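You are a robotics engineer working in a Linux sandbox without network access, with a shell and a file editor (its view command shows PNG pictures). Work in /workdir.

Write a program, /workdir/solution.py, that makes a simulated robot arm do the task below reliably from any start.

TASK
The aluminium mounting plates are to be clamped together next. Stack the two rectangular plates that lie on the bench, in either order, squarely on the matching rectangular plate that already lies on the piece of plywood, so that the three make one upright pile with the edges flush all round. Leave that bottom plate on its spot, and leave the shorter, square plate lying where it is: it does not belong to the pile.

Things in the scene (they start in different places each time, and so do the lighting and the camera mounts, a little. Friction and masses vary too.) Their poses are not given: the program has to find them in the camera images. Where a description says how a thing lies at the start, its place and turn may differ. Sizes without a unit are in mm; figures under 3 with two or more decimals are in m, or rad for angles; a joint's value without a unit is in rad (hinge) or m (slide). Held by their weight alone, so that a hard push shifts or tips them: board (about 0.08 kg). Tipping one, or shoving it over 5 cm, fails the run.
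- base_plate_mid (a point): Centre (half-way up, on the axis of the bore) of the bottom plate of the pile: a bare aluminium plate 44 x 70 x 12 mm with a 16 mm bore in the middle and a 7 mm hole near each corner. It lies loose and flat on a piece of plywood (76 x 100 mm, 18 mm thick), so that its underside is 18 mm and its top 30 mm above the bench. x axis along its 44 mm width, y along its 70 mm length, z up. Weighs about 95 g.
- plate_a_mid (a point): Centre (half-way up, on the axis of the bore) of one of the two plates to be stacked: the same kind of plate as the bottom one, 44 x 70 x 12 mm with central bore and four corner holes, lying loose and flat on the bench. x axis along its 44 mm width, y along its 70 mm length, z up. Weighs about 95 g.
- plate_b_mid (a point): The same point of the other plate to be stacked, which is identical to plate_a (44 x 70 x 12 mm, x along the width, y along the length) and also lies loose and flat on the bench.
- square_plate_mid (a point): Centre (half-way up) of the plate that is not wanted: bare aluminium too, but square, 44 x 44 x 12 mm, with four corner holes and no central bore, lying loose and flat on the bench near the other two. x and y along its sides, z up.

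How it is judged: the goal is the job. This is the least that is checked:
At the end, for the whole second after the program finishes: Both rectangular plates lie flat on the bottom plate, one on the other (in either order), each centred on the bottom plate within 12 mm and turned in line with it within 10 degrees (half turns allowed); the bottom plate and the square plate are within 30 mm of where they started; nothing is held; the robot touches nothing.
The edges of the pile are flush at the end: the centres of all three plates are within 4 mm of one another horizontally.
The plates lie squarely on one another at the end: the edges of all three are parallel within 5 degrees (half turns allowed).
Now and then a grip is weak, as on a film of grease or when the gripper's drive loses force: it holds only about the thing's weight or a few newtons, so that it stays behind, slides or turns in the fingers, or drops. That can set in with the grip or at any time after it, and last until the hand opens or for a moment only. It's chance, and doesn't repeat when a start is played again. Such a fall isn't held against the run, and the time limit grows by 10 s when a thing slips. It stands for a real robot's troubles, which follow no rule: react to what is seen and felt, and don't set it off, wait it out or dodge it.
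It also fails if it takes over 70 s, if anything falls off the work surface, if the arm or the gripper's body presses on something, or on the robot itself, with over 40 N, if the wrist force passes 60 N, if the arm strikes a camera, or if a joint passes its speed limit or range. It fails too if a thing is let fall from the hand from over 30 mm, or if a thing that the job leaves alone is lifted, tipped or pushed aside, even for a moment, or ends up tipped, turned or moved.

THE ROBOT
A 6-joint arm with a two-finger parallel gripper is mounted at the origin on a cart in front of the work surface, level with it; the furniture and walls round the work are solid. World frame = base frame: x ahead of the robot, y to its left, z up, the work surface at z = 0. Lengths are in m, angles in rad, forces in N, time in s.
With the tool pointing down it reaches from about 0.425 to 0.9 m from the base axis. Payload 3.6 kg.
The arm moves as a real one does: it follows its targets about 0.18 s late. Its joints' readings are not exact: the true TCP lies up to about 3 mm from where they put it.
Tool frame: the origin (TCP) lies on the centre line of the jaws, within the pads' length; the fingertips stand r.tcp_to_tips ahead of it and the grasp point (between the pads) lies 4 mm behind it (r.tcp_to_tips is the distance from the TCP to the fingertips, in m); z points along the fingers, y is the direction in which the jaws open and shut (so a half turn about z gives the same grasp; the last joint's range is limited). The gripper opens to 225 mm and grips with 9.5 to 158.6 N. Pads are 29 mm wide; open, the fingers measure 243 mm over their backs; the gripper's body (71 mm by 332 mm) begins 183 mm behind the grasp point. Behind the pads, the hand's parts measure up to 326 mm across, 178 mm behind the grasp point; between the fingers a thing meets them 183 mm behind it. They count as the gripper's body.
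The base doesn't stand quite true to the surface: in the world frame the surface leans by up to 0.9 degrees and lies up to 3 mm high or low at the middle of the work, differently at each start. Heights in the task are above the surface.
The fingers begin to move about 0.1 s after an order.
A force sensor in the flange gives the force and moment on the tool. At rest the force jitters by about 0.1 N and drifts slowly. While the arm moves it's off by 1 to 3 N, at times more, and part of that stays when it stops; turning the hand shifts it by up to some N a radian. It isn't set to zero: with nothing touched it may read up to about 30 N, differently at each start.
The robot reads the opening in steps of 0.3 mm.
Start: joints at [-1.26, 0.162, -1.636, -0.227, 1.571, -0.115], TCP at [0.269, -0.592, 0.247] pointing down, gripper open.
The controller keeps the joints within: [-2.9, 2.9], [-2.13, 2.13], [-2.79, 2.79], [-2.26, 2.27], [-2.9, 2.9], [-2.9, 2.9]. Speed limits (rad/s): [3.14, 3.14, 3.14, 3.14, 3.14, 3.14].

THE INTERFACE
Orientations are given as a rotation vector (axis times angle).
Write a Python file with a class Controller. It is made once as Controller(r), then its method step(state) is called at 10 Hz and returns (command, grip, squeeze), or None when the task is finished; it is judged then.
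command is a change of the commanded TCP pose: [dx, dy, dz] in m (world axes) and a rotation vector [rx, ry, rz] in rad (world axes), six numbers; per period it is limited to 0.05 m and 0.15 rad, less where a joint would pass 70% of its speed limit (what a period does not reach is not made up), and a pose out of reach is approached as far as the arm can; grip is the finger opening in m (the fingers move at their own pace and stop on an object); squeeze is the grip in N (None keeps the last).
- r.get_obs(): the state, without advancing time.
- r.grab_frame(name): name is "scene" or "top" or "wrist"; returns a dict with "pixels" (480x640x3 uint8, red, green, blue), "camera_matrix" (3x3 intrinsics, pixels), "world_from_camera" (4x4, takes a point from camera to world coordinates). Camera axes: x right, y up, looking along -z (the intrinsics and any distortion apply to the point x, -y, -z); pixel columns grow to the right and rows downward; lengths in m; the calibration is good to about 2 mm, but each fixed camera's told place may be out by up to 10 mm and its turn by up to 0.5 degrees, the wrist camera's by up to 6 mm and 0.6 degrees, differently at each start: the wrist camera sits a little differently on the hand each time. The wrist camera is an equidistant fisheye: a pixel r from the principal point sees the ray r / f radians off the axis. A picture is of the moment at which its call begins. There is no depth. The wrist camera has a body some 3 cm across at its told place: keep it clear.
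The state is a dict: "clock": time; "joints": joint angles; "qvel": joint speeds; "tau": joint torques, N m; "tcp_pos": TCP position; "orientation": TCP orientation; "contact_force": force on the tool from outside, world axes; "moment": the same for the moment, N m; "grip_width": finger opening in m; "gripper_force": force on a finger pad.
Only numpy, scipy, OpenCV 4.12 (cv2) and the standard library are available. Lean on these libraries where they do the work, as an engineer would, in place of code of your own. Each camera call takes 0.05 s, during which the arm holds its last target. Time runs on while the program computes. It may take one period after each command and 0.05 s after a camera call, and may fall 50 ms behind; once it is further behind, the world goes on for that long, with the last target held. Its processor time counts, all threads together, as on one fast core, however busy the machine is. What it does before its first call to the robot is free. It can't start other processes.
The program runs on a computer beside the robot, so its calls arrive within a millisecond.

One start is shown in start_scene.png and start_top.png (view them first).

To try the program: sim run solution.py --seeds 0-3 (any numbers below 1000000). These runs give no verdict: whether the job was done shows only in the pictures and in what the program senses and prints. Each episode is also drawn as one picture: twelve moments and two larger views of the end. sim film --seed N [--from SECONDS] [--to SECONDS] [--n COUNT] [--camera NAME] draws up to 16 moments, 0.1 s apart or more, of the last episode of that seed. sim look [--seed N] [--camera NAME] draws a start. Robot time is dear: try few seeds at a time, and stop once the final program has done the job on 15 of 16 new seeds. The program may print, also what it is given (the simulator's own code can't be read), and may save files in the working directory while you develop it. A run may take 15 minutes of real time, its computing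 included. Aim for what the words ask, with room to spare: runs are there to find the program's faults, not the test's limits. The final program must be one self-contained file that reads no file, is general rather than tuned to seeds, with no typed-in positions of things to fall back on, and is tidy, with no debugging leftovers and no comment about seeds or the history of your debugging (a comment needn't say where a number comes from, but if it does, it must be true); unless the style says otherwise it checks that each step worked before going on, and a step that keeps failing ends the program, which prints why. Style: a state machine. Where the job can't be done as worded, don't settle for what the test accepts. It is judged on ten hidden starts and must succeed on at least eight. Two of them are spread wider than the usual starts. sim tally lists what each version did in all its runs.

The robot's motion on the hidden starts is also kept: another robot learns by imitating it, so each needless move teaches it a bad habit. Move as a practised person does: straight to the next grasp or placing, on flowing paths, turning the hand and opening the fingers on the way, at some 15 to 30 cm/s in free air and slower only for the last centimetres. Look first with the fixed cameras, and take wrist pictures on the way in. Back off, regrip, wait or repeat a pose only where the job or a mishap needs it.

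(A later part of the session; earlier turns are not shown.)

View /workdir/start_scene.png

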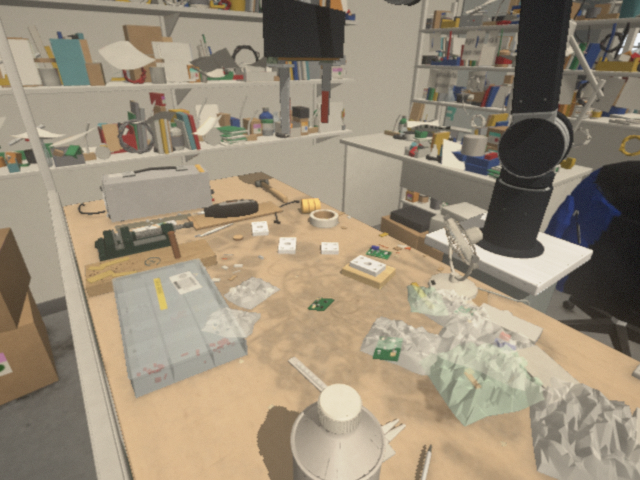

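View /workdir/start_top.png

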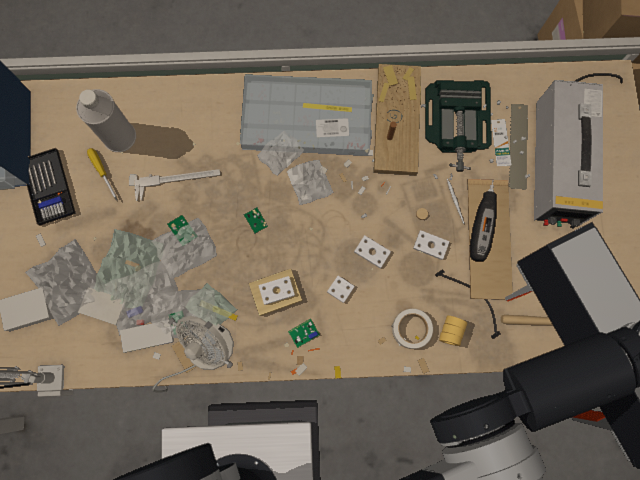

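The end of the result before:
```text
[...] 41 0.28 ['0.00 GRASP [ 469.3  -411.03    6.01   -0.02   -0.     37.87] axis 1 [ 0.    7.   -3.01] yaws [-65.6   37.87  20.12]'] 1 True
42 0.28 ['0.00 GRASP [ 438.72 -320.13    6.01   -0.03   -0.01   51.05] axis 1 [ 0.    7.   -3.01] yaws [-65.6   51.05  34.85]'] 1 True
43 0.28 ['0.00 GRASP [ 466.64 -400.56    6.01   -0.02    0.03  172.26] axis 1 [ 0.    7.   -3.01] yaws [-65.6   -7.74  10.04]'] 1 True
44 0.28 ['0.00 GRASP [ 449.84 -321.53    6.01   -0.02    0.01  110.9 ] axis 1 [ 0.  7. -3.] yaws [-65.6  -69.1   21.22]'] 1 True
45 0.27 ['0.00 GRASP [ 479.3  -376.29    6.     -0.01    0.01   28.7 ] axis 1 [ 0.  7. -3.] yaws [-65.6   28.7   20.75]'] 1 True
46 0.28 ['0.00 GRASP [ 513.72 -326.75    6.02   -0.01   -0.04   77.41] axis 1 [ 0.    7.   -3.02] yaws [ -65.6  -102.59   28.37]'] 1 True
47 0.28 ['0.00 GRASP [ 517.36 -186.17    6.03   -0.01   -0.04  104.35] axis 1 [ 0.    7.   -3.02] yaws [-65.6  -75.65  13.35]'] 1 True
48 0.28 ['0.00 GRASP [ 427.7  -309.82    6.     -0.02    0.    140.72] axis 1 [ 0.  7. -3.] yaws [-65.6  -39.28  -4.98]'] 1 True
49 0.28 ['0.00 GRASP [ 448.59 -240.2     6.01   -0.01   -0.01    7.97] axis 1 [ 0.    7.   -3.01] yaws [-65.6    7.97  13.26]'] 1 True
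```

```bash
cd /workdir; sim run dev.py --seeds 0-1; for f in data/run_*.txt; do echo $f; cat $f; done
```

```text
seed 0: ran (13.62 s, 0.22 s of it while the program computed)
  peaks (forces smoothed over 0.04 s; joint_speed as a share of its limit): {'wrist_N': 9.74, 'joint_speed': 0.27}
  printed:
    Both plates lie flush on the bottom plate.
    tag 278819
    0.00 GRASP [ 542.4  -406.82    6.02   -0.02    0.01  117.9 ] axis 0 [ 0.    7.   -3.01] yaws [-65.6   27.9   84.61]
    0.00 SLOW 0.29
    3.32 GRIPPED err [ 0.23 -0.46  0.76] detour False press 0.0
    6.22 PLACED err [ 0.14  0.04 -0.11] 0.00 press 8.0
    6.42 GRASP [ 517.84 -226.9     6.89    0.83    0.36    1.3 ] axis 0 [ 0.  7. -3.] yaws [85.75 91.3  85.59]
    6.92 FLUSH True [1. 1. 1.] shift [ 0.69  0.1  -0.12 -0.08  0.18  0.03]
    8.97 GRIPPED err [ 0.58 -0.23  0.45] detour False press 0.0
    11.27 PLACED err [-0.56  0.3  -0.15] -0.00 press 12.1
    11.97 FLUSH True [1.   1.   0.86] shift [-0.07  0.53 -0.12 -0.12 -0.03  0.  ]
seed 1: ran (16.4 s, 0.25 s of it while the program computed)
  peaks (forces smoothed over 0.04 s; joint_speed as a share of its limit): {'wrist_N': 14.94, 'joint_speed': 0.53}
  printed:
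    3.3 s: the plate slipped from the fingers
    Both plates lie flush on the bottom plate.
    tag 289893
    0.00 GRASP [ 478.61 -429.39    6.01   -0.01   -0.     77.05] axis 0 [-6.  7. -3.] yaws [-65.6  -12.95  87.16]
    0.00 SLOW 0.31
    2.85 GRIPPED err [ 0.24 -0.5   0.88] detour False press 0.0
    3.60 FLUSH False [0. 0. 0.] shift [0. 0. 0. 0. 0. 0.]
    3.60 STRAY True [ 481.46 -438.59    3.45    0.04    0.07   77.7 ] 0.0 [1.   0.96 0.94]
    3.60 GRASP [ 481.46 -438.59    3.45    0.04    0.07   77.7 ] axis 0 [-6.    7.   -2.76] yaws [-11.54 -12.3   87.16]
    5.15 GRIPPED err [-0.17 -0.02 -0.15] detour False press 0.0
    8.55 PLACED err [0.15 0.14 1.34] -0.01 press 5.2
    8.75 GRASP [ 408.21 -291.41    5.75   -0.01   -0.01   66.05] axis 1 [ 0.    7.   -3.01] yaws [87.96 66.05 -2.1 ]
    9.25 FLUSH True [1.   1.   0.91] shift [ 1.04  0.02  0.69 -0.16 -0.04  0.05]
    11.70 GRIPPED err [ 0.48 -0.22  0.32] detour False press 0.0
    14.05 PLACED err [ 0.92 -1.22  4.34] 0.08 press 15.1
    14.75 FLUSH True [1.   1.   0.97] shift [ 0.83 -0.78  1.44  0.11  0.15 -0.16]
seed 0 drawn, picture: /workdir/pics/film_6_0.png
seed 1 drawn, picture: /workdir/pics/film_6_1.png
2 run
data/run_278819.txt
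0.00 CAL [ 3.59 -2.92  4.28 -0.18  0.17  0.37] [1. 1. 1.]
0.00 GRASP [ 542.4  -406.82    6.02   -0.02    0.01  117.9 ] axis 0 [ 0.    7.   -3.01] yaws [-65.6   27.9   84.61]
0.00 REACH tcp [ 268.4  -591.73  246.06] w 224.9 f 0.0
0.00 SLOW 0.29
1.12   meas tgt [ 533.87 -404.06    7.28    0.01   -0.04  118.72] [1. 1. 1.] d 238
1.47   meas tgt [ 534.61 -404.34    6.52    0.02   -0.08  118.78] [1.   1.   0.99] d 163
1.92   meas oth [ 516.62 -228.85    9.46    0.2     0.06    1.22] [1. 1. 1.] d 221
1.92   meas tgt [ 535.54 -405.06    6.73    0.13   -0.01  118.79] [1. 1. 1.] d 68
1.92   meas sq [ 430.23 -187.78    6.11    0.16   -0.02    0.93] [1. 1. 1.] d 264
2.37   meas oth [ 517.2  -228.68    8.31    0.44    0.11    1.31] [1. 1. 1.] d 184
2.37   meas tgt [ 536.08 -405.29    5.55    0.01   -0.05  118.68] [1. 1. 1.] d 9
2.37   meas sq [ 430.82 -188.7     6.24    0.3    -0.05    1.02] [1. 1. 1.] d 244
2.92 GRIP tcp [ 536.06 -405.68   12.54] w 57.9 f 0.0
3.32 CARRY tcp [ 536.31 -405.75   11.31] w 43.8 f 15.0
3.32 GRIPPED err [ 0.23 -0.46  0.76] detour False press 0.0
3.52   held 1 [ 0.21 -0.04 -5.89 -0.07 -0.12 89.94] [0.65 0.65 0.65]
3.52   meas oth [ 517.38 -228.73    7.64    0.64    0.14    1.31] [1. 1. 1.] d 178
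3.52   meas sq [ 431.07 -189.06    6.32    0.45   -0.1     0.97] [1. 1. 1.] d 241
3.87   held 1 [ 0.42 -0.01 -5.92 -0.09 -0.19 89.97] [0.65 0.65 0.65]
3.87   meas oth [ 517.24 -228.43    7.51    0.77    0.19    1.31] [1. 1. 1.] d 174
3.87   meas sq [ 431.24 -189.2     6.64    0.54   -0.15    0.91] [1. 1. 1.] d 236
4.22   held 1 [ 0.4  -0.01 -5.95 -0.07 -0.24 89.95] [0.65 0.65 0.61]
4.22   meas oth [ 517.24 -227.75    7.14    0.87    0.24    1.29] [1. 1. 1.] d 137
4.22   meas pile [467.88 -84.63  26.62  -0.07  -0.45 175.76] [1.   1.   0.99] d 286
4.22   meas sq [ 431.51 -188.94    6.62    0.59   -0.18    0.91] [1. 1. 1.] d 201
4.57   held 1 [ 0.46 -0.05 -6.01 -0.16 -0.34 89.83] [0.45 0.45 0.45]
4.57   meas oth [ 517.84 -226.9     6.89    0.83    0.36    1.3 ] [0.8 0.8 0.8] d 55
4.57   meas pile [468.37 -83.74  26.02   0.    -0.68 175.63] [1.   1.   0.99] d 203
4.57   meas sq [ 432.28 -188.81    6.74    0.48   -0.24    0.94] [1. 1. 1.] d 123
4.82   held 1 [ 0.28 -0.01 -6.05 -0.18 -0.39 89.94] [0.37 0.37 0.35]
4.82   meas pile [468.99 -83.48  26.57   0.14  -0.64 175.64] [1. 1. 1.] d 137
4.82   meas sq [ 432.57 -188.37    6.09    0.49   -0.22    1.  ] [0.88 0.88 0.88] d 73
5.17   held 1 [ 0.41 -0.04 -6.1  -0.15 -0.39 89.83] [0.42 0.42 0.4 ]
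5.17   meas pile [469.72 -82.73  26.58   0.25  -0.68 175.58] [0.78 0.78 0.78] d 55
5.62 SET_DOWN tcp [471.58 -85.6   58.22] w 43.8 f 15.0
6.22 RELEASE tcp [469.78 -83.09  44.57] w 43.8 f 15.0
6.22 PLACED err [ 0.14  0.04 -0.11] 0.00 press 8.0
6.42 GRASP [ 517.84 -226.9     6.89    0.83    0.36    1.3 ] axis 0 [ 0.  7. -3.] yaws [85.75 91.3  85.59]
6.42 WITHDRAW tcp [470.29 -83.3   44.31] w 52.1 f 0.0
6.92 FLUSH True [1. 1. 1.] shift [ 0.69  0.1  -0.12 -0.08  0.18  0.03]
6.92 REACH tcp [467.6  -82.93  62.48] w 60.1 f 0.0
7.57   meas tgt [ 518.36 -226.41    6.26    0.85    0.37    1.29] [0.7 0.7 0.7] d 49
7.57   meas pile [469.4  -84.01  26.45   0.98  -0.75 175.63] [1.   1.   0.98] d 102
7.57   meas sq [ 432.87 -188.48    6.1     0.49   -0.21    1.05] [0.63 0.63 0.63] d 71
8.02   meas tgt [ 518.31 -226.82    6.52    0.81    0.39    1.23] [1. 1. 1.] d 2
8.02   meas pile [469.16 -84.47  26.2    1.2   -0.73 175.63] [1.   1.   0.97] d 150
8.02   meas sq [ 432.61 -188.67    5.99    0.51   -0.22    1.03] [1. 1. 1.] d 94
8.57 GRIP tcp [ 520.39 -227.9    15.21] w 57.9 f 0.0
8.97 CARRY tcp [ 518.89 -227.05   11.97] w 43.8 f 15.0
8.97 GRIPPED err [ 0.58 -0.23  0.45] detour False press 0.0
9.17   held 1 [  0.42   0.05  -5.5    0.67  -0.62 -90.09] [0.65 0.65 0.64]
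9.17   meas pile [469.32 -84.37  25.55   1.34  -0.89 175.63] [1.   1.   0.96] d 151
9.17   meas sq [ 432.72 -188.75    5.68    0.5    -0.21    1.08] [1. 1. 1.] d 94
9.52   held 1 [  0.4    0.03  -5.57   0.66  -0.61 -90.14] [0.65 0.65 0.62]
9.52   meas pile [469.18 -84.37  25.62   1.5   -0.94 175.63] [1.   1.   0.95] d 147
9.52   meas sq [ 432.6  -188.74    5.54    0.51   -0.22    1.05] [1. 1. 1.] d 89
9.87   held 1 [  0.4    0.06  -5.62   0.69  -0.59 -90.15] [0.65 0.65 0.6 ]
9.87   meas pile [469.24 -84.2   25.9    1.73  -1.07 175.64] [1.   1.   0.95] d 115
9.87   meas sq [ 432.61 -188.75    5.39    0.52   -0.21    1.07] [0.88 0.88 0.88] d 76
10.22   held 1 [  0.54   0.04  -5.66   0.67  -0.54 -90.21] [0.44 0.44 0.4 ]
10.22   meas pile [469.76 -83.24  25.82   1.84  -1.19 175.65] [0.84 0.84 0.82] d 51
10.77 SET_DOWN tcp [470.45 -84.53  65.55] w 43.8 f 15.0
11.27 RELEASE tcp [469.2  -83.48  55.33] w 43.8 f 15.0
11.27 PLACED err [-0.56  0.3  -0.15] -0.00 press 12.1
11.47 WITHDRAW tcp [469.58 -83.58  54.8 ] w 52.4 f 0.0
11.97 FLUSH True [1.   1.   0.86] shift [-0.07  0.53 -0.12 -0.12 -0.03  0.  ]
11.97 LEAVE tcp [465.48 -82.17  78.78] w 60.1 f 0.0
12.32 DONE tcp [466.07 -82.35 116.31] w 60.1 f 0.0
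data/run_289893.txt
0.00 CAL [-2.13 -1.97  3.8  -0.15  0.02  0.28] [1. 1. 1.]
0.00 GRASP [ 478.61 -429.39    6.01   -0.01   -0.     77.05] axis 0 [-6.  7. -3.] yaws [-65.6  -12.95  87.16]
0.00 REACH tcp [ 268.41 -591.71  246.03] w 224.9 f 0.0
0.00 SLOW 0.31
0.75   meas tgt [ 481.67 -440.59    5.75   -0.03    0.04   77.61] [0.83 0.8  0.8 ] d 238
1.10   meas tgt [ 481.91 -441.12    5.62    0.01    0.11   77.66] [1.   0.96 0.96] d 167
1.55   meas tgt [ 483.31 -441.83    4.27    0.16    0.01   77.74] [0.97 0.94 0.93] d 57
1.55   meas sq [ 610.01 -276.92    4.64   -0.05    0.07   84.26] [1.   0.95 0.93] d 264
2.00   meas tgt [ 483.71 -442.25    3.7     0.22    0.08   77.75] [1.   0.96 0.92] d 5
2.00   meas sq [ 610.84 -276.71    3.37   -0.15    0.17   84.16] [1.   0.97 0.95] d 210
2.45 GRIP tcp [ 489.56 -444.     12.51] w 57.9 f 0.0
2.85 CARRY tcp [ 489.82 -444.03    9.57] w 43.8 f 15.0
2.85 GRIPPED err [ 0.24 -0.5   0.88] detour False press 0.0
3.05   held 1 [-6.08  0.08 -5.96  0.24  0.24 89.77] [0.63 0.63 0.6 ]
3.05   meas sq [ 611.04 -276.54    2.71   -0.25    0.26   84.06] [1.   0.95 0.93] d 207
3.30 FIND tcp [ 486.99 -440.77   20.89] w 37.7 f 0.0
3.60 FLUSH False [0. 0. 0.] shift [0. 0. 0. 0. 0. 0.]
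3.60 STRAY True [ 481.46 -438.59    3.45    0.04    0.07   77.7 ] 0.0 [1.   0.96 0.94]
3.60 GRASP [ 481.46 -438.59    3.45    0.04    0.07   77.7 ] axis 0 [-6.    7.   -2.76] yaws [-11.54 -12.3   87.16]
3.60 REACH tcp [ 489.75 -442.76   53.46] w 53.5 f 0.0
3.85   meas tgt [ 481.39 -438.57    3.54    0.08    0.24   77.74] [1.   0.96 0.93] d 10
3.85   meas sq [ 611.06 -276.24    2.69   -0.32    0.32   84.03] [1.   0.97 0.95] d 206
4.30   meas tgt [ 481.46 -438.55    3.32    0.1     0.36   77.74] [1.   0.97 0.92] d 7
4.30   meas sq [ 611.03 -276.28    2.67   -0.42    0.4    84.  ] [1.   0.97 0.95] d 205
4.75 GRIP tcp [ 486.96 -439.63    9.84] w 57.9 f 0.0
5.15 CARRY tcp [ 487.16 -439.84    8.42] w 43.8 f 15.0
5.15 GRIPPED err [-0.17 -0.02 -0.15] detour False press 0.0
5.35   held 1 [-5.73  0.13 -5.11  0.31  0.3  89.89] [0.63 0.63 0.59]
5.35   meas sq [ 611.08 -276.3     2.52   -0.51    0.48   83.96] [1.   0.97 0.95] d 205
5.70   held 1 [-5.68  0.1  -5.16  0.37  0.33 89.91] [0.63 0.63 0.54]
5.70   meas sq [ 611.06 -276.19    2.58   -0.59    0.55   83.93] [1.   0.97 0.95] d 204
6.05   held 1 [-5.54  0.1  -5.17  0.44  0.4  89.91] [0.63 0.63 0.63]
6.05   meas sq [ 611.2  -276.01    2.63   -0.65    0.58   83.94] [1.   0.95 0.93] d 186
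6.40   held 1 [-5.58  0.17 -5.17  0.53  0.49 89.89] [0.64 0.64 0.61]
6.40   meas pile [411.75 -68.96  22.29  -0.15  -0.02  -2.23] [1.   1.   0.95] d 287
6.40   meas sq [ 611.91 -275.12    2.18   -0.59    0.53   83.99] [1.   0.96 0.91] d 159
6.75   held 1 [-5.64  0.16 -5.17  0.62  0.59 89.87] [0.36 0.36 0.36]
6.75   meas pile [411.92 -67.92  20.64  -0.06   0.03  -2.24] [1.   1.   0.94] d 207
6.75   meas sq [ 612.73 -274.58    2.06   -0.68    0.5    83.96] [1.   0.97 0.97] d 156
7.00   held 1 [-5.51  0.13 -5.18  0.74  0.69 89.95] [0.57 0.57 0.56]
7.00   meas pile [412.41 -68.05  20.11  -0.02   0.08  -2.29] [1.   1.   0.93] d 148
7.00   meas sq [ 613.38 -274.57    1.79   -0.65    0.5    84.  ] [1.   0.97 0.97] d 180
7.35   held 1 [-5.46  0.12 -5.17  0.85  0.79 89.94] [0.64 0.64 0.64]
7.35   meas pile [414.06 -68.71  21.65  -0.16   0.24  -2.1 ] [0.97 0.97 0.9 ] d 71
7.35   meas sq [ 614.03 -274.17    1.47   -0.61    0.52   84.02] [0.78 0.78 0.78] d 229
7.70   held 2 [-5.46  0.12 -5.17  0.85  0.79 89.94] [0.24 0.24 0.24]
8.15 SET_DOWN tcp [415.23 -63.68  49.52] w 43.8 f 15.0
8.55 RELEASE tcp [414.51 -63.11  40.16] w 43.8 f 15.0
8.55 PLACED err [0.15 0.14 1.34] -0.01 press 5.2
8.75 GRASP [ 408.21 -291.41    5.75   -0.01   -0.01   66.05] axis 1 [ 0.    7.   -3.01] yaws [87.96 66.05 -2.1 ]
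8.75 WITHDRAW tcp [415.05 -63.3   39.84] w 52.4 f 0.0
9.25 FLUSH True [1.   1.   0.91] shift [ 1.04  0.02  0.69 -0.16 -0.04  0.05]
9.25 REACH tcp [410.9  -63.16  58.07] w 60.1 f 0.0
10.20   meas tgt [ 410.6  -292.61    5.23   -0.03    0.08   66.62] [0.78 0.78 0.78] d 41
10.20   meas pile [412.45 -68.13  20.94  -0.23   0.22  -2.09] [1.   1.   0.92] d 183
10.20   meas sq [ 613.13 -274.58    0.88   -0.6     0.52   84.04] [1.   0.95 0.95] d 207
10.65   meas tgt [ 410.37 -293.04    4.97   -0.06    0.24   66.6 ] [1. 1. 1.] d 4
10.65   meas pile [411.98 -67.75  20.4   -0.25   0.24  -2.06] [0.81 0.81 0.81] d 227
10.65   meas sq [ 612.74 -274.48    0.94   -0.57    0.51   84.04] [1.   0.95 0.95] d 199
11.30 GRIP tcp [ 412.01 -294.27   11.78] w 83.9 f 0.0
11.70 CARRY tcp [ 410.85 -293.26   10.28] w 69.8 f 15.0
11.70 GRIPPED err [ 0.48 -0.22  0.32] detour False press 0.0
11.90   held 1 [ 0.22  0.03 -5.33  0.03  0.3   0.09] [0.71 0.71 0.71]
11.90   meas pile [411.92 -67.36  20.06  -0.24   0.27  -2.06] [0.59 0.59 0.59] d 225
11.90   meas sq [ 612.6  -274.4     0.91   -0.53    0.5    84.03] [1.   0.95 0.95] d 203
12.25   held 1 [ 0.22  0.07 -5.34  0.05  0.42  0.11] [0.71 0.71 0.71]
12.25   meas pile [411.86 -67.18  19.74  -0.23   0.29  -2.05] [0.71 0.71 0.71] d 222
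12.25   meas sq [ 612.59 -274.36    1.02   -0.51    0.5    84.04] [1.   0.95 0.95] d 206
12.60   held 1 [ 0.41 -0.02 -5.43  0.07  0.48  0.16] [0.71 0.71 0.7 ]
12.60   meas pile [411.86 -67.31  19.1   -0.23   0.23  -2.06] [1.   1.   0.97] d 195
12.60   meas sq [ 612.86 -274.5     0.98   -0.5     0.49   84.06] [1.   0.95 0.95] d 202
12.95   held 1 [ 0.38  0.04 -5.5   0.09  0.55  0.13] [0.71 0.71 0.71]
12.95   meas pile [412.08 -67.26  18.57  -0.14   0.2   -2.08] [1.   1.   0.95] d 130
12.95   meas sq [ 613.54 -274.48    0.67   -0.51    0.48   84.06] [1.   0.95 0.95] d 215
13.30   held 1 [ 0.19  0.07 -5.49  0.11  0.65  0.15] [0.64 0.64 0.64]
13.30   meas pile [412.67 -67.53  18.48  -0.08   0.23  -2.1 ] [0.71 0.71 0.62] d 60
13.30   meas sq [ 614.31 -274.17    0.4    -0.5     0.47   84.09] [1.   0.95 0.95] d 249
13.85 SET_DOWN tcp [413.28 -71.15  58.72] w 69.8 f 15.0
14.05 RELEASE tcp [413.38 -68.81  52.32] w 69.8 f 15.0
14.05 PLACED err [ 0.92 -1.22  4.34] 0.08 press 15.1
14.25 WITHDRAW tcp [413.97 -68.44  51.72] w 78.1 f 0.0
14.75 FLUSH True [1.   1.   0.97] shift [ 0.83 -0.78  1.44  0.11  0.15 -0.16]
14.75 LEAVE tcp [408.69 -66.01  76.6 ] w 85.9 f 0.0
15.10 DONE tcp [409.15 -66.17 112.33] w 85.9 f 0.0
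```

View /workdir/pics/film_6_1.png

```bash
cd /workdir; cat > tr.py <<'E'
import pickle,sys,numpy as np
np.set_printoptions(precision=1,suppress=True,linewidth=200)
c=pickle.load(open(f'data/run_{sys.argv[1]}.pkl','rb'));a,b=map(float,sys.argv[2:4]);p=None;pic=''
for k,v in c:
    if k=='step':
        st=v;pic=''
        if p is None:p=st['tcp_pos'].copy()
    elif k=='wrist':pic='*'
    elif k=='out' and v[1] is not None:
        if a<=st['clock']<=b: print('%.2f'%st['clock'],v[0],pic,st['tcp_pos']*1e3,'lag',(st['tcp_pos']-p)*1e3,'cmd',v[1][0][:3]*1e3,'%.1f'%(v[1][0][5]*57.3),st['contact_force'],'%.1f %.1f'%(st['grip_width']*1e3,st['gripper_force']))
        p+=v[1][0][:3]
E
python3 tr.py 289893 0 16
```

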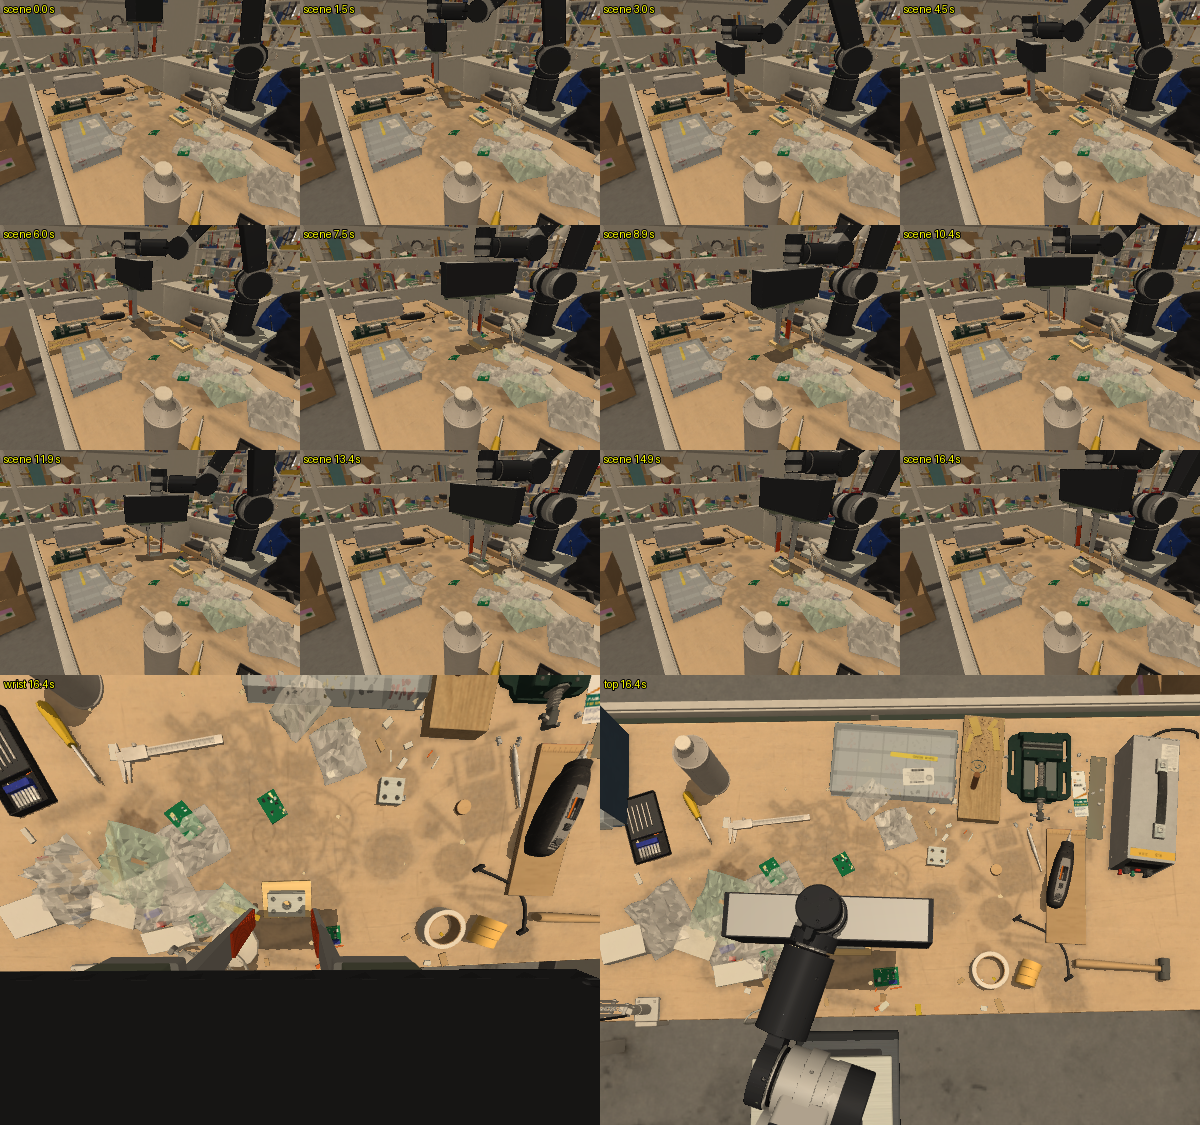

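```text
0.00 reach * [ 268.4 -591.7  246. ] lag [0. 0. 0.] cmd [ 3.4  2.6 -3. ] 1.1 [  2.  -12.6  -5.7] 224.9 0.0
0.45 reach  [ 268.4 -591.7  246. ] lag [-3.4 -2.6  3. ] cmd [ 9.6  7.1 -8.5] 3.0 [  2.  -12.5  -5.2] 224.9 0.0
0.55 reach  [ 270.  -591.5  245.9] lag [-11.4  -9.5  11.3] cmd [ 14.6  10.9 -12.9] 4.5 [  1.  -13.3  -2.4] 216.6 0.0
0.65 reach  [ 276.6 -587.5  240.4] lag [-19.4 -16.3  18.8] cmd [ 18.6  13.9 -16.5] 5.6 [  0.7 -13.4  -5. ] 203.6 0.0
0.75 reach * [ 288.  -578.9  230.4] lag [-26.7 -21.7  25.3] cmd [ 21.6  15.7 -19. ] 6.4 [  1.6 -12.4  -7.1] 190.3 0.0
0.90 reach  [ 308.7 -563.8  214.7] lag [-27.6 -22.2  28.6] cmd [ 23.6  16.5 -20.7] 6.8 [  0.7 -11.1  -4.4] 170.1 0.0
1.00 reach  [ 325.4 -553.   202.3] lag [-34.5 -27.9  36.8] cmd [ 24.5  16.6 -21.3] 6.7 [  1.7 -13.   -1.7] 156.5 0.0
1.10 reach * [ 346.2 -538.8  184.3] lag [-38.2 -30.3  40.2] cmd [ 24.3  16.  -21. ] 6.3 [  0.5 -11.1  -4.7] 142.9 0.0
1.25 reach  [ 376.1 -517.6  157.5] lag [-32.5 -25.1  34.4] cmd [ 22.9  14.8 -19.8] 5.5 [  2.8 -10.   -4.8] 122.7 0.0
1.35 reach  [ 395.9 -505.3  141.1] lag [-35.7 -27.6  37.8] cmd [ 20.4  13.  -17.6] 4.2 [  3.1 -10.1  -3.5] 109.1 0.0
1.45 reach  [ 417.6 -491.3  122.4] lag [-34.4 -26.6  36.8] cmd [ 16.8  10.6 -14.5] 2.6 [ 6.5 -7.5 -6.3] 95.8 0.0
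1.55 reach * [ 438.6 -477.6  104.1] lag [-30.3 -23.5  32.9] cmd [ 12.6   7.2 -12.5] 0.7 [ 4.6 -7.2 -5.7] 82.3 0.0
1.70 reach  [ 462.5 -461.6   82.8] lag [-18.9 -14.8  24.2] cmd [  7.    3.4 -12.1] 0.0 [ 3.1 -8.5 -5.9] 62.3 0.0
1.80 reach  [ 474.3 -454.6   71.2] lag [-14.1 -11.2  24.6] cmd [  0.7   0.3 -11.2] 0.0 [ 3.8 -6.7 -3.1] 58.4 0.0
1.90 reach  [ 482.9 -448.9   58.2] lag [-6.3 -5.8 22.9] cmd [ 0.   0.  -9.8] 0.0 [ 5.9 -6.8 -4.5] 58.2 0.0
2.00 reach * [ 487.4 -446.2   46.3] lag [-1.7 -3.1 20.8] cmd [ 0.4 -0.4 -8.1] 0.0 [ 5.  -7.4 -5.9] 57.9 0.0
2.15 reach  [ 489.2 -444.6   31.8] lag [-0.3 -1.1 14.3] cmd [ 0.   0.  -5.8] 0.0 [ 4.3 -6.7 -5.8] 57.9 0.0
2.25 reach  [ 489.6 -444.5   24.1] lag [ 0.1 -0.9 12.5] cmd [ 0.   0.  -2.8] 0.0 [ 5.4 -7.7 -5.7] 57.9 0.0
2.35 reach  [ 489.6 -444.2   17.3] lag [ 0.1 -0.7  8.4] cmd [ 0.   0.  -0.2] 0.0 [ 4.4 -7.8 -5.5] 57.9 0.0
2.45 grip  [ 489.6 -444.    12.5] lag [-0.  -0.5  3.8] cmd [0. 0. 0.] 0.0 [ 4.1 -8.4 -5.8] 57.9 0.0
2.55 grip  [ 489.6 -443.9   10.4] lag [ 0.  -0.4  1.7] cmd [0. 0. 0.] 0.0 [ 4.  -7.9 -5.8] 57.9 0.0
2.65 grip  [ 489.7 -443.9    9.7] lag [ 0.1 -0.4  1. ] cmd [0. 0. 0.] 0.0 [ 4.4 -7.6 -5.1] 49.6 0.0
2.75 grip  [ 489.8 -444.     9.6] lag [ 0.2 -0.5  0.9] cmd [0. 0. 0.] 0.0 [ 3.6 -7.6 -3.3] 43.8 15.0
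2.85 carry  [ 489.8 -444.     9.6] lag [ 0.2 -0.5  0.9] cmd [0.  0.  3.1] 0.0 [ 3.4 -7.2 -2.2] 43.8 15.0
2.95 carry  [ 489.8 -444.     9.5] lag [ 0.3 -0.5 -2.3] cmd [0. 0. 8.] 0.0 [ 4.  -8.1 -5.2] 44.0 5.2
3.05 carry * [ 489.8 -444.     9.5] lag [  0.2  -0.4 -10.3] cmd [ 0.   0.  10.7] 0.0 [  6.  -10.7  -4.1] 44.0 5.1
3.20 carry  [ 486.5 -440.3   12.1] lag [ -3.1   3.3 -18.5] cmd [-0.6  2.8 11.3] 0.7 [ 4.3 -7.6 -9.4] 44.0 5.0
3.30 find  [ 487.  -440.8   20.9] lag [ -2.  -0. -21.] cmd [ 0.3 -1.9  9.7] 0.0 [ 3.6 -8.8 -7.4] 37.7 0.0
3.40 find  [ 488.1 -441.2   32.9] lag [ -1.2   1.5 -18.7] cmd [ 0.2 -0.8  7.3] 0.0 [ 4.5 -8.3 -5.3] 32.7 0.0
3.50 find  [ 489.  -441.9   44.3] lag [ -0.5   1.5 -14.7] cmd [0.  0.  4.9] 0.0 [ 3.5 -7.9 -5.6] 41.0 0.0
3.60 reach * [ 489.7 -442.8   53.5] lag [  0.2   0.7 -10.4] cmd [-1.4  2.4  0.5] -0.6 [ 4.2 -8.4 -6.2] 53.5 0.0
3.75 reach  [ 490.  -443.1   61.9] lag [ 1.9 -2.  -2.4] cmd [-1.   1.7 -6.1] -0.2 [ 5.5 -8.2 -5.1] 57.9 0.0
3.85 reach * [ 489.9 -442.9   64.3] lag [ 2.8 -3.5  6.1] cmd [-0.1  0.  -7.9] 0.0 [ 4.6 -7.9 -4.5] 57.9 0.0
4.00 reach  [ 489. -442.   63.] lag [ 2.  -2.6 12.7] cmd [ 0.   0.  -9.6] 0.0 [ 3.9 -7.8 -6.3] 57.9 0.0
4.10 reach  [ 489.4 -442.3   60.1] lag [ 2.4 -3.  19.5] cmd [  0.    0.  -10.2] 0.0 [ 3.9 -8.  -3.2] 57.9 0.0
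4.20 reach  [ 488.6 -441.5   50.9] lag [ 1.6 -2.1 20.5] cmd [ 0.   0.  -9.5] 0.0 [ 3.9 -8.6 -4.5] 57.9 0.0
4.30 reach * [ 487.8 -440.6   39.7] lag [ 0.8 -1.3 18.8] cmd [ 0.1  0.  -7.7] -0.0 [ 5.  -7.9 -5.4] 57.9 0.0
4.45 reach  [ 487.1 -439.8   25.6] lag [ 0.  -0.5 12.4] cmd [ 0.   0.  -4.7] 0.0 [ 3.9 -8.2 -5. ] 57.9 0.0
4.55 reach  [ 487.2 -439.9   18.8] lag [ 0.1 -0.5 10.3] cmd [ 0.   0.  -0.8] 0.0 [ 5.4 -8.  -4.8] 57.9 0.0
4.65 reach  [ 487.  -439.7   13. ] lag [-0.1 -0.4  5.3] cmd [0. 0. 0.] 0.0 [ 4.9 -8.8 -5.7] 57.9 0.0
4.75 grip  [ 487.  -439.6    9.8] lag [-0.1 -0.3  2.2] cmd [0. 0. 0.] 0.0 [ 4.5 -7.8 -5.5] 57.9 0.0
4.85 grip  [ 487.1 -439.7    8.8] lag [-0.  -0.4  1.1] cmd [0. 0. 0.] 0.0 [ 4.6 -7.9 -5.1] 57.9 0.0
4.95 grip  [ 487.1 -439.8    8.5] lag [ 0.  -0.5  0.8] cmd [0. 0. 0.] 0.0 [ 4.5 -8.1 -5. ] 49.6 0.0
5.05 grip  [ 487.2 -439.8    8.5] lag [ 0.1 -0.5  0.8] cmd [0. 0. 0.] 0.0 [ 3.7 -7.6 -3.5] 43.8 15.0
5.15 carry  [ 487.2 -439.8    8.4] lag [ 0.1 -0.5  0.7] cmd [0.  0.  3.1] 0.0 [ 3.7 -7.5 -2.7] 43.8 15.0
5.25 carry  [ 487.2 -439.9    8.4] lag [ 0.1 -0.6 -2.4] cmd [0. 0. 8.] 0.0 [ 3.5 -7.5 -2.8] 43.8 15.0
5.35 carry * [ 487.1 -439.8    8.4] lag [  0.1  -0.5 -10.4] cmd [ 0.   0.  10.8] 0.0 [  6.8 -11.1  -3.1] 43.8 15.0
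5.50 carry  [ 483.9 -436.1   11.1] lag [ -3.2   3.2 -18.5] cmd [-0.5  2.7 11.4] 0.7 [ 3.3 -7.9 -9.5] 43.8 15.0
5.60 carry  [ 484.3 -436.6   19.9] lag [ -2.2  -0.  -21.1] cmd [-1.5  7.8  9.9] 2.1 [ 3.3 -8.4 -8.7] 43.8 15.0
5.70 carry * [ 485.4 -436.4   32. ] lag [  0.4  -7.6 -18.9] cmd [-2.4 12.4  6.3] 3.2 [ 4.  -9.9 -7.6] 43.8 15.0
5.85 carry  [ 486.1 -431.5   48. ] lag [  3.5 -15.1  -9.2] cmd [-3.2 16.3  1.1] 4.3 [ 3.3 -8.3 -8.5] 43.8 15.0
5.95 carry  [ 487.3 -426.2   57.4] lag [  7.9 -26.1  -0.9] cmd [-3.8 19.7  0. ] 5.2 [ 3.8 -9.9 -5.4] 43.8 15.0
6.05 carry * [ 484.8 -412.9   60.9] lag [  9.2 -32.6   2.6] cmd [-4.4 22.6  0. ] 5.9 [  5.5 -10.8  -3.7] 43.8 15.0
6.20 carry  [ 478.5 -388.3   60.6] lag [  7.3 -30.5   2.3] cmd [-4.8 24.8  0. ] 6.5 [ 3.5 -7.3 -6.3] 43.8 15.0
6.30 carry  [ 475.5 -371.5   61.1] lag [  9.1 -38.5   2.8] cmd [-5.2 26.5  0. ] 7.0 [ 5.  -8.6 -7.5] 43.8 15.0
6.40 carry * [ 471.5 -349.8   61.2] lag [ 10.3 -43.3   2.9] cmd [-5.4 27.6  0. ] 7.3 [ 4.3 -5.2 -5.8] 43.8 15.0
6.55 carry  [ 465.2 -317.5   61.1] lag [  9.5 -38.6   2.8] cmd [-5.6 28.1  0. ] 7.5 [ 3.  -5.2 -5.7] 43.8 15.0
6.65 carry  [ 461.2 -295.7   61.2] lag [ 11. -45.   3.] cmd [-5.6 28.1  0. ] 7.5 [ 3.2 -8.1 -6.7] 43.8 15.0
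6.75 carry * [ 456.4 -270.1   61.3] lag [ 11.8 -47.4   3. ] cmd [-5.5 27.5  0. ] 7.3 [ 3.7 -5.4 -5.9] 43.8 15.0
6.90 carry  [ 449.1 -234.5   61.1] lag [ 10.1 -39.3   2.8] cmd [-5.3 26.4  0. ] 7.1 [ 2.1 -5.2 -7.7] 43.8 15.0
7.00 carry * [ 444.9 -212.2   61.2] lag [ 11.2 -43.4   2.9] cmd [-5.  24.8  0. ] 6.6 [ 0.9 -5.2 -6.9] 43.8 15.0
7.15 carry  [ 438.2 -179.7   61.1] lag [  9.4 -35.7   2.8] cmd [-4.5 22.5  0. ] 6.0 [ 0.2 -1.6 -6.6] 43.8 15.0
7.25 carry  [ 434.4 -159.4   61.1] lag [ 10.  -38.    2.9] cmd [-3.9 19.7  0. ] 5.3 [ 0.4 -4.4 -7.2] 43.8 15.0
7.35 carry * [ 430.3 -137.8   61.3] lag [  9.8 -36.1   3. ] cmd [-3.  16.3  0. ] 4.4 [-2.6 -3.8 -6.1] 43.8 15.0
7.50 carry  [ 425.6 -111.4   61.7] lag [  8.1 -25.9   3.5] cmd [-1.9 12.2  0. ] 3.4 [-1.  -3.9 -5.4] 43.8 15.0
7.60 carry  [423.6 -97.3  62.2] lag [  8.  -24.    3.9] cmd [-1.   7.7  0. ] 2.2 [-1.6 -2.8 -7.1] 43.8 15.0
7.70 carry * [421.9 -84.5  62.6] lag [  7.3 -18.9   4.3] cmd [-0.3  2.8 -2.9] 0.8 [-2.2 -3.1 -6.1] 43.8 15.0
7.85 carry  [419.  -71.2  61.6] lag [ 4.7 -8.5  6.2] cmd [-0.   0.  -6.2] 0.0 [-2.6 -1.5 -5.5] 43.8 15.0
7.95 carry  [415.1 -65.9  58.2] lag [ 0.8 -3.2  9. ] cmd [ 0.   0.  -5.9] 0.0 [-3.2 -1.7 -6.3] 43.8 15.0
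8.05 carry  [415.5 -64.3  55.1] lag [ 1.2 -1.6 11.8] cmd [ 0.  0. -2.] 0.0 [-2.7 -1.9 -5.8] 43.8 15.0
8.15 set_down  [415.2 -63.7  49.5] lag [ 0.9 -0.9  8.3] cmd [ 0.   0.  -0.8] 0.0 [-1.7 -3.3 -6.6] 43.8 15.0
8.25 set_down  [414.6 -63.3  45. ] lag [ 0.3 -0.5  4.6] cmd [ 0.   0.  -0.8] 0.0 [-2.8 -2.7 -7.2] 43.8 15.0
8.35 set_down  [414.4 -63.2  42.5] lag [ 0.2 -0.4  2.9] cmd [ 0.   0.  -0.8] 0.0 [-2.5 -3.  -6.6] 43.8 15.0
8.45 set_down  [414.4 -63.1  41.1] lag [ 0.1 -0.4  2.3] cmd [ 0.   0.  -0.8] 0.0 [-1.9 -2.8 -6.7] 43.8 15.0
8.55 release  [414.5 -63.1  40.2] lag [ 0.2 -0.4  2.1] cmd [0.  0.  1.4] 0.0 [-3.8 -2.3 -1. ] 43.8 15.0
8.65 release  [415.2 -63.3  40. ] lag [ 0.9 -0.6  0.5] cmd [0. 0. 0.] 0.0 [-4.2 -1.8  4. ] 43.8 15.0
8.75 withdraw  [415.1 -63.3  39.8] lag [ 0.8 -0.6  0.4] cmd [0.  0.  3.1] 0.0 [-2.5 -2.6 -4.8] 52.4 0.0
8.85 withdraw  [415.  -63.3  39.8] lag [ 0.7 -0.5 -2.7] cmd [0.  0.  7.5] 0.0 [-2.3 -2.8 -5.3] 59.0 0.0
8.95 withdraw  [412.  -62.3  39. ] lag [ -2.2   0.5 -11. ] cmd [0.  0.  9.2] 0.0 [-1.5 -3.3 -6.4] 59.8 0.0
9.05 withdraw  [409.7 -61.4  42.3] lag [ -4.6   1.3 -16.9] cmd [-0.1 -4.3  8.4] -0.8 [-1.6 -2.9 -7.3] 60.1 0.0
9.15 withdraw  [410.4 -61.7  50.1] lag [ -3.8   5.3 -17.5] cmd [ -0.3 -11.8   4.9] -2.2 [-2.  -2.9 -5.1] 60.1 0.0
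9.25 reach * [410.9 -63.2  58.1] lag [ -3.   15.6 -14.4] cmd [ -0.5 -17.9   0.4] -3.1 [-1.4 -0.6 -4.8] 60.1 0.0
9.40 reach  [411.4 -73.2  66.8] lag [-1.9 23.4 -6.1] cmd [ -0.6 -22.5   0. ] -3.7 [-2.6 -0.  -5.9] 60.1 0.0
9.50 reach  [412.2 -86.3  70.2] lag [-0.5 32.9 -2.8] cmd [ -0.7 -25.7   0. ] -3.8 [-1.9 -0.5 -6.6] 68.4 0.0
9.60 reach  [ 413.3 -105.2   73.6] lag [ 1.3 39.6  0.6] cmd [ -0.7 -27.4   0. ] -3.5 [-2.  -0.1 -3.4] 80.3 0.0
9.70 reach  [ 412.7 -127.7   74.2] lag [ 1.4 44.5  1.3] cmd [ -0.7 -27.6   0. ] -2.8 [-0.2 -2.1 -4.2] 83.7 0.0
9.80 reach  [ 411.2 -152.4   73.7] lag [ 0.6 47.3  0.8] cmd [ -0.7 -26.4   0. ] -1.7 [-0.4 -3.2 -2.6] 83.9 0.0
9.90 reach  [ 409.7 -178.3   73.1] lag [-0.2 47.8  0.1] cmd [ -0.6 -23.7   0. ] -0.3 [-0.9 -3.1 -6. ] 83.9 0.0
10.00 reach  [ 409.1 -204.7   73.2] lag [-0.2 45.2  0.3] cmd [ -0.5 -19.6   0. ] 0.0 [ 1.  -2.2 -5.6] 83.9 0.0
10.10 reach  [ 408.5 -229.5   73.3] lag [-0.2 39.9  0.4] cmd [ -0.4 -14.    0. ] 0.0 [ 1.9 -3.5 -5.4] 83.9 0.0
10.20 reach * [ 407.8 -251.2   73.4] lag [-0.5 32.2  0.4] cmd [ 1.7 -7.8 -3.2] 0.6 [-0.  -3.5 -3.8] 83.9 0.0
10.35 reach  [ 407.8 -274.5   73.4] lag [-2.2 16.8  3.6] cmd [ 0.5 -0.9 -8.3] 0.0 [ 0.2 -4.3 -4.3] 83.9 0.0
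10.45 reach  [ 409.1 -284.    71.6] lag [-1.5  8.1 10.1] cmd [  0.    0.  -11.5] 0.0 [-0.  -3.9 -2.8] 83.9 0.0
10.55 reach  [ 410.7 -289.8   66.6] lag [ 0.2  2.3 16.7] cmd [  0.    0.  -12.8] 0.0 [-1.3 -3.3 -6.7] 83.9 0.0
10.65 reach * [ 414.3 -294.9   60.7] lag [ 3.8 -2.8 23.5] cmd [ -0.2  -0.4 -12.3] -0.0 [ 0.8 -4.  -3.6] 83.9 0.0
10.80 reach  [ 414.5 -295.8   45.7] lag [ 4.3 -3.3 20.8] cmd [ 0.   0.  -9.8] 0.0 [-1.  -1.7 -5.2] 83.9 0.0
10.90 reach  [ 414.7 -296.3   36.1] lag [ 4.4 -3.8 21. ] cmd [ 0.   0.  -5.4] 0.0 [-0.  -2.5 -4.2] 83.9 0.0
11.00 reach  [ 414.6 -296.4   26.2] lag [ 4.3 -3.9 16.5] cmd [ 0.   0.  -0.5] 0.0 [-0.1 -3.9 -5.6] 83.9 0.0
11.10 reach  [ 414.2 -296.2   18.6] lag [ 3.9 -3.7  9.4] cmd [0. 0. 0.] 0.0 [-0.2 -3.3 -5.6] 83.9 0.0
11.20 reach  [ 413.1 -295.2   14. ] lag [ 2.8 -2.7  4.7] cmd [0. 0. 0.] 0.0 [-0.3 -2.8 -5.5] 83.9 0.0
11.30 grip  [ 412.  -294.3   11.8] lag [ 1.7 -1.7  2.6] cmd [0. 0. 0.] 0.0 [-0.4 -2.7 -5.6] 83.9 0.0
11.40 grip  [ 411.4 -293.7   10.8] lag [ 1.1 -1.2  1.6] cmd [0. 0. 0.] 0.0 [ 0.3 -3.1 -5.5] 83.9 0.0
11.50 grip  [ 411.  -293.3   10.4] lag [ 0.7 -0.8  1.2] cmd [0. 0. 0.] 0.0 [ 0.1 -3.5 -5.6] 75.6 0.0
11.60 grip  [ 410.9 -293.3   10.3] lag [ 0.6 -0.7  1. ] cmd [0. 0. 0.] 0.0 [ 0.4 -2.9 -3.3] 69.8 15.0
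11.70 carry  [ 410.8 -293.3   10.3] lag [ 0.6 -0.7  1. ] cmd [0.  0.  3.2] 0.0 [ 0.8 -3.6 -3.4] 69.8 15.0
11.80 carry  [ 410.8 -293.2   10.2] lag [ 0.5 -0.7 -2.2] cmd [0.  0.  8.2] 0.0 [ 0.9 -3.7 -3. ] 69.8 15.0
11.90 carry * [ 410.3 -292.7   10.3] lag [ -0.   -0.2 -10.3] cmd [ 0.   0.  11.2] 0.0 [ 2.1 -4.  -4. ] 69.8 15.0
12.05 carry  [ 406.6 -289.2   14.2] lag [ -3.7   3.4 -17.6] cmd [ 0.   3.4 12.2] -1.0 [ 0.1 -2.7 -8.8] 69.8 15.0
12.15 carry  [ 407.6 -290.2   23.1] lag [ -2.7  -1.  -20.8] cmd [ 0.   9.4 11.2] -2.9 [ 0.5 -3.2 -7.8] 69.8 15.0
12.25 carry * [ 407.3 -289.6   33.8] lag [ -3.1  -9.9 -21.4] cmd [ 0.1 14.4  8.3] -4.4 [-0.8 -4.3 -6.8] 69.8 15.0
12.40 carry  [ 407.  -282.7   48.4] lag [ -3.4 -17.4 -15.1] cmd [ 0.1 18.5  3.3] -5.6 [ 0.6 -5.6 -5.3] 69.8 15.0
12.50 carry  [ 408.1 -274.    56.6] lag [ -2.3 -27.1 -10.1] cmd [ 0.1 21.4  0. ] -6.5 [-1.8 -4.  -5.6] 69.8 15.0
12.60 carry * [ 411.6 -262.1   65. ] lag [  1.1 -36.7  -1.7] cmd [ 0.1 23.4  0. ] -7.1 [ 1.3 -4.6 -3.4] 69.8 15.0
12.75 carry  [ 412.1 -237.5   68.2] lag [  1.5 -35.5   1.5] cmd [ 0.1 24.4  0. ] -7.4 [ 0.2 -6.7 -4.8] 69.8 15.0
12.85 carry  [ 412.5 -219.4   68.7] lag [  1.8 -41.8   2. ] cmd [ 0.1 24.3  0. ] -7.4 [ 2.1 -5.  -6.4] 69.8 15.0
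12.95 carry * [ 412.9 -197.5   68.9] lag [  2.2 -44.1   2.2] cmd [ 0.1 23.2  0. ] -7.1 [ 3.5 -4.4 -4.5] 69.8 15.0
13.10 carry  [ 413.1 -166.9   68.9] lag [  2.3 -36.7   2.2] cmd [ 0.1 21.   0. ] -6.4 [ 2.  -4.2 -6.1] 69.8 15.0
13.20 carry  [ 413.4 -147.9   69. ] lag [  2.5 -38.8   2.2] cmd [ 0.1 17.9  0. ] -5.5 [ 3.3 -5.6 -4.9] 69.8 15.0
13.30 carry * [ 413.6 -127.6   69. ] lag [  2.6 -36.4   2.2] cmd [ 0.3 13.6  0. ] -4.2 [ 4.8 -4.  -6. ] 69.8 15.0
13.45 carry  [ 413.7 -102.9   68.9] lag [  2.4 -25.3   2.1] cmd [ 0.4  8.4 -2.9] -2.6 [ 2.9 -7.9 -5.9] 69.8 15.0
13.55 carry  [413.9 -90.5  68.7] lag [  2.1 -21.3   4.8] cmd [ 0.2  2.4 -6.2] -0.7 [ 4.  -6.  -4.2] 69.8 15.0
13.65 carry  [412.  -79.6  65.9] lag [  0.1 -12.7   8.2] cmd [ 0.   0.  -5.9] 0.0 [ 4.3 -5.6 -8.9] 69.8 15.0
13.75 carry  [413.  -73.9  63.6] lag [ 1.1 -7.1 11.9] cmd [ 0.  0. -2.] 0.0 [ 5.1 -6.6 -4.8] 69.8 15.0
13.85 set_down  [413.3 -71.2  58.7] lag [ 1.4 -4.3  9. ] cmd [ 0.   0.  -0.8] 0.0 [ 4.7 -6.6 -7.4] 69.8 15.0
13.95 set_down  [412.7 -69.4  54.2] lag [ 0.8 -2.5  5.3] cmd [ 0.   0.  -0.8] 0.0 [ 3.6 -6.8 -6.9] 69.8 15.0
14.05 release  [413.4 -68.8  52.3] lag [ 1.5 -2.   4.2] cmd [0.  0.  3.1] 0.0 [ 2.  -8.   9.2] 69.8 15.0
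14.15 release  [414.2 -68.7  51.9] lag [ 2.2 -1.9  0.6] cmd [0. 0. 0.] 0.0 [ 1.8 -8.3  9.7] 69.8 15.0
14.25 withdraw  [414.  -68.4  51.7] lag [ 2.1 -1.6  0.4] cmd [0.  0.  3.2] 0.0 [ 3.9 -7.4 -4.9] 78.1 0.0
14.35 withdraw  [412.  -67.5  50.4] lag [ 0.  -0.7 -4.1] cmd [0.  0.  8.5] 0.0 [ 3.9 -7.6 -5.9] 85.0 0.0
14.45 withdraw  [408.5 -66.1  50.1] lag [ -3.5   0.7 -12.8] cmd [ 0.   0.  11.9] 0.0 [ 2.4 -6.1 -8.2] 85.9 0.0
14.55 withdraw  [407.7 -65.7  55.4] lag [ -4.2   1.1 -19.5] cmd [ 0.   0.  13.7] 0.0 [ 3.8 -6.6 -7. ] 85.9 0.0
14.65 withdraw  [408.4 -65.9  64.9] lag [ -3.6   0.9 -23.7] cmd [ 0.   0.  13.6] 0.0 [ 4.3 -7.7 -6.4] 85.9 0.0
14.75 leave * [408.7 -66.   76.6] lag [ -3.2   0.8 -25.6] cmd [ 0.   0.  11.9] 0.0 [ 4.7 -7.3 -6.9] 85.9 0.0
14.90 leave  [409.2 -66.2  93.7] lag [ -2.7   0.7 -20.3] cmd [0.  0.  8.3] 0.0 [ 4.4 -7.9 -5.6] 85.9 0.0
15.00 leave  [409.  -66.1 103.3] lag [ -2.9   0.7 -19.1] cmd [0. 0. 3.] 0.0 [ 4.7 -8.  -4.7] 85.9 0.0
```

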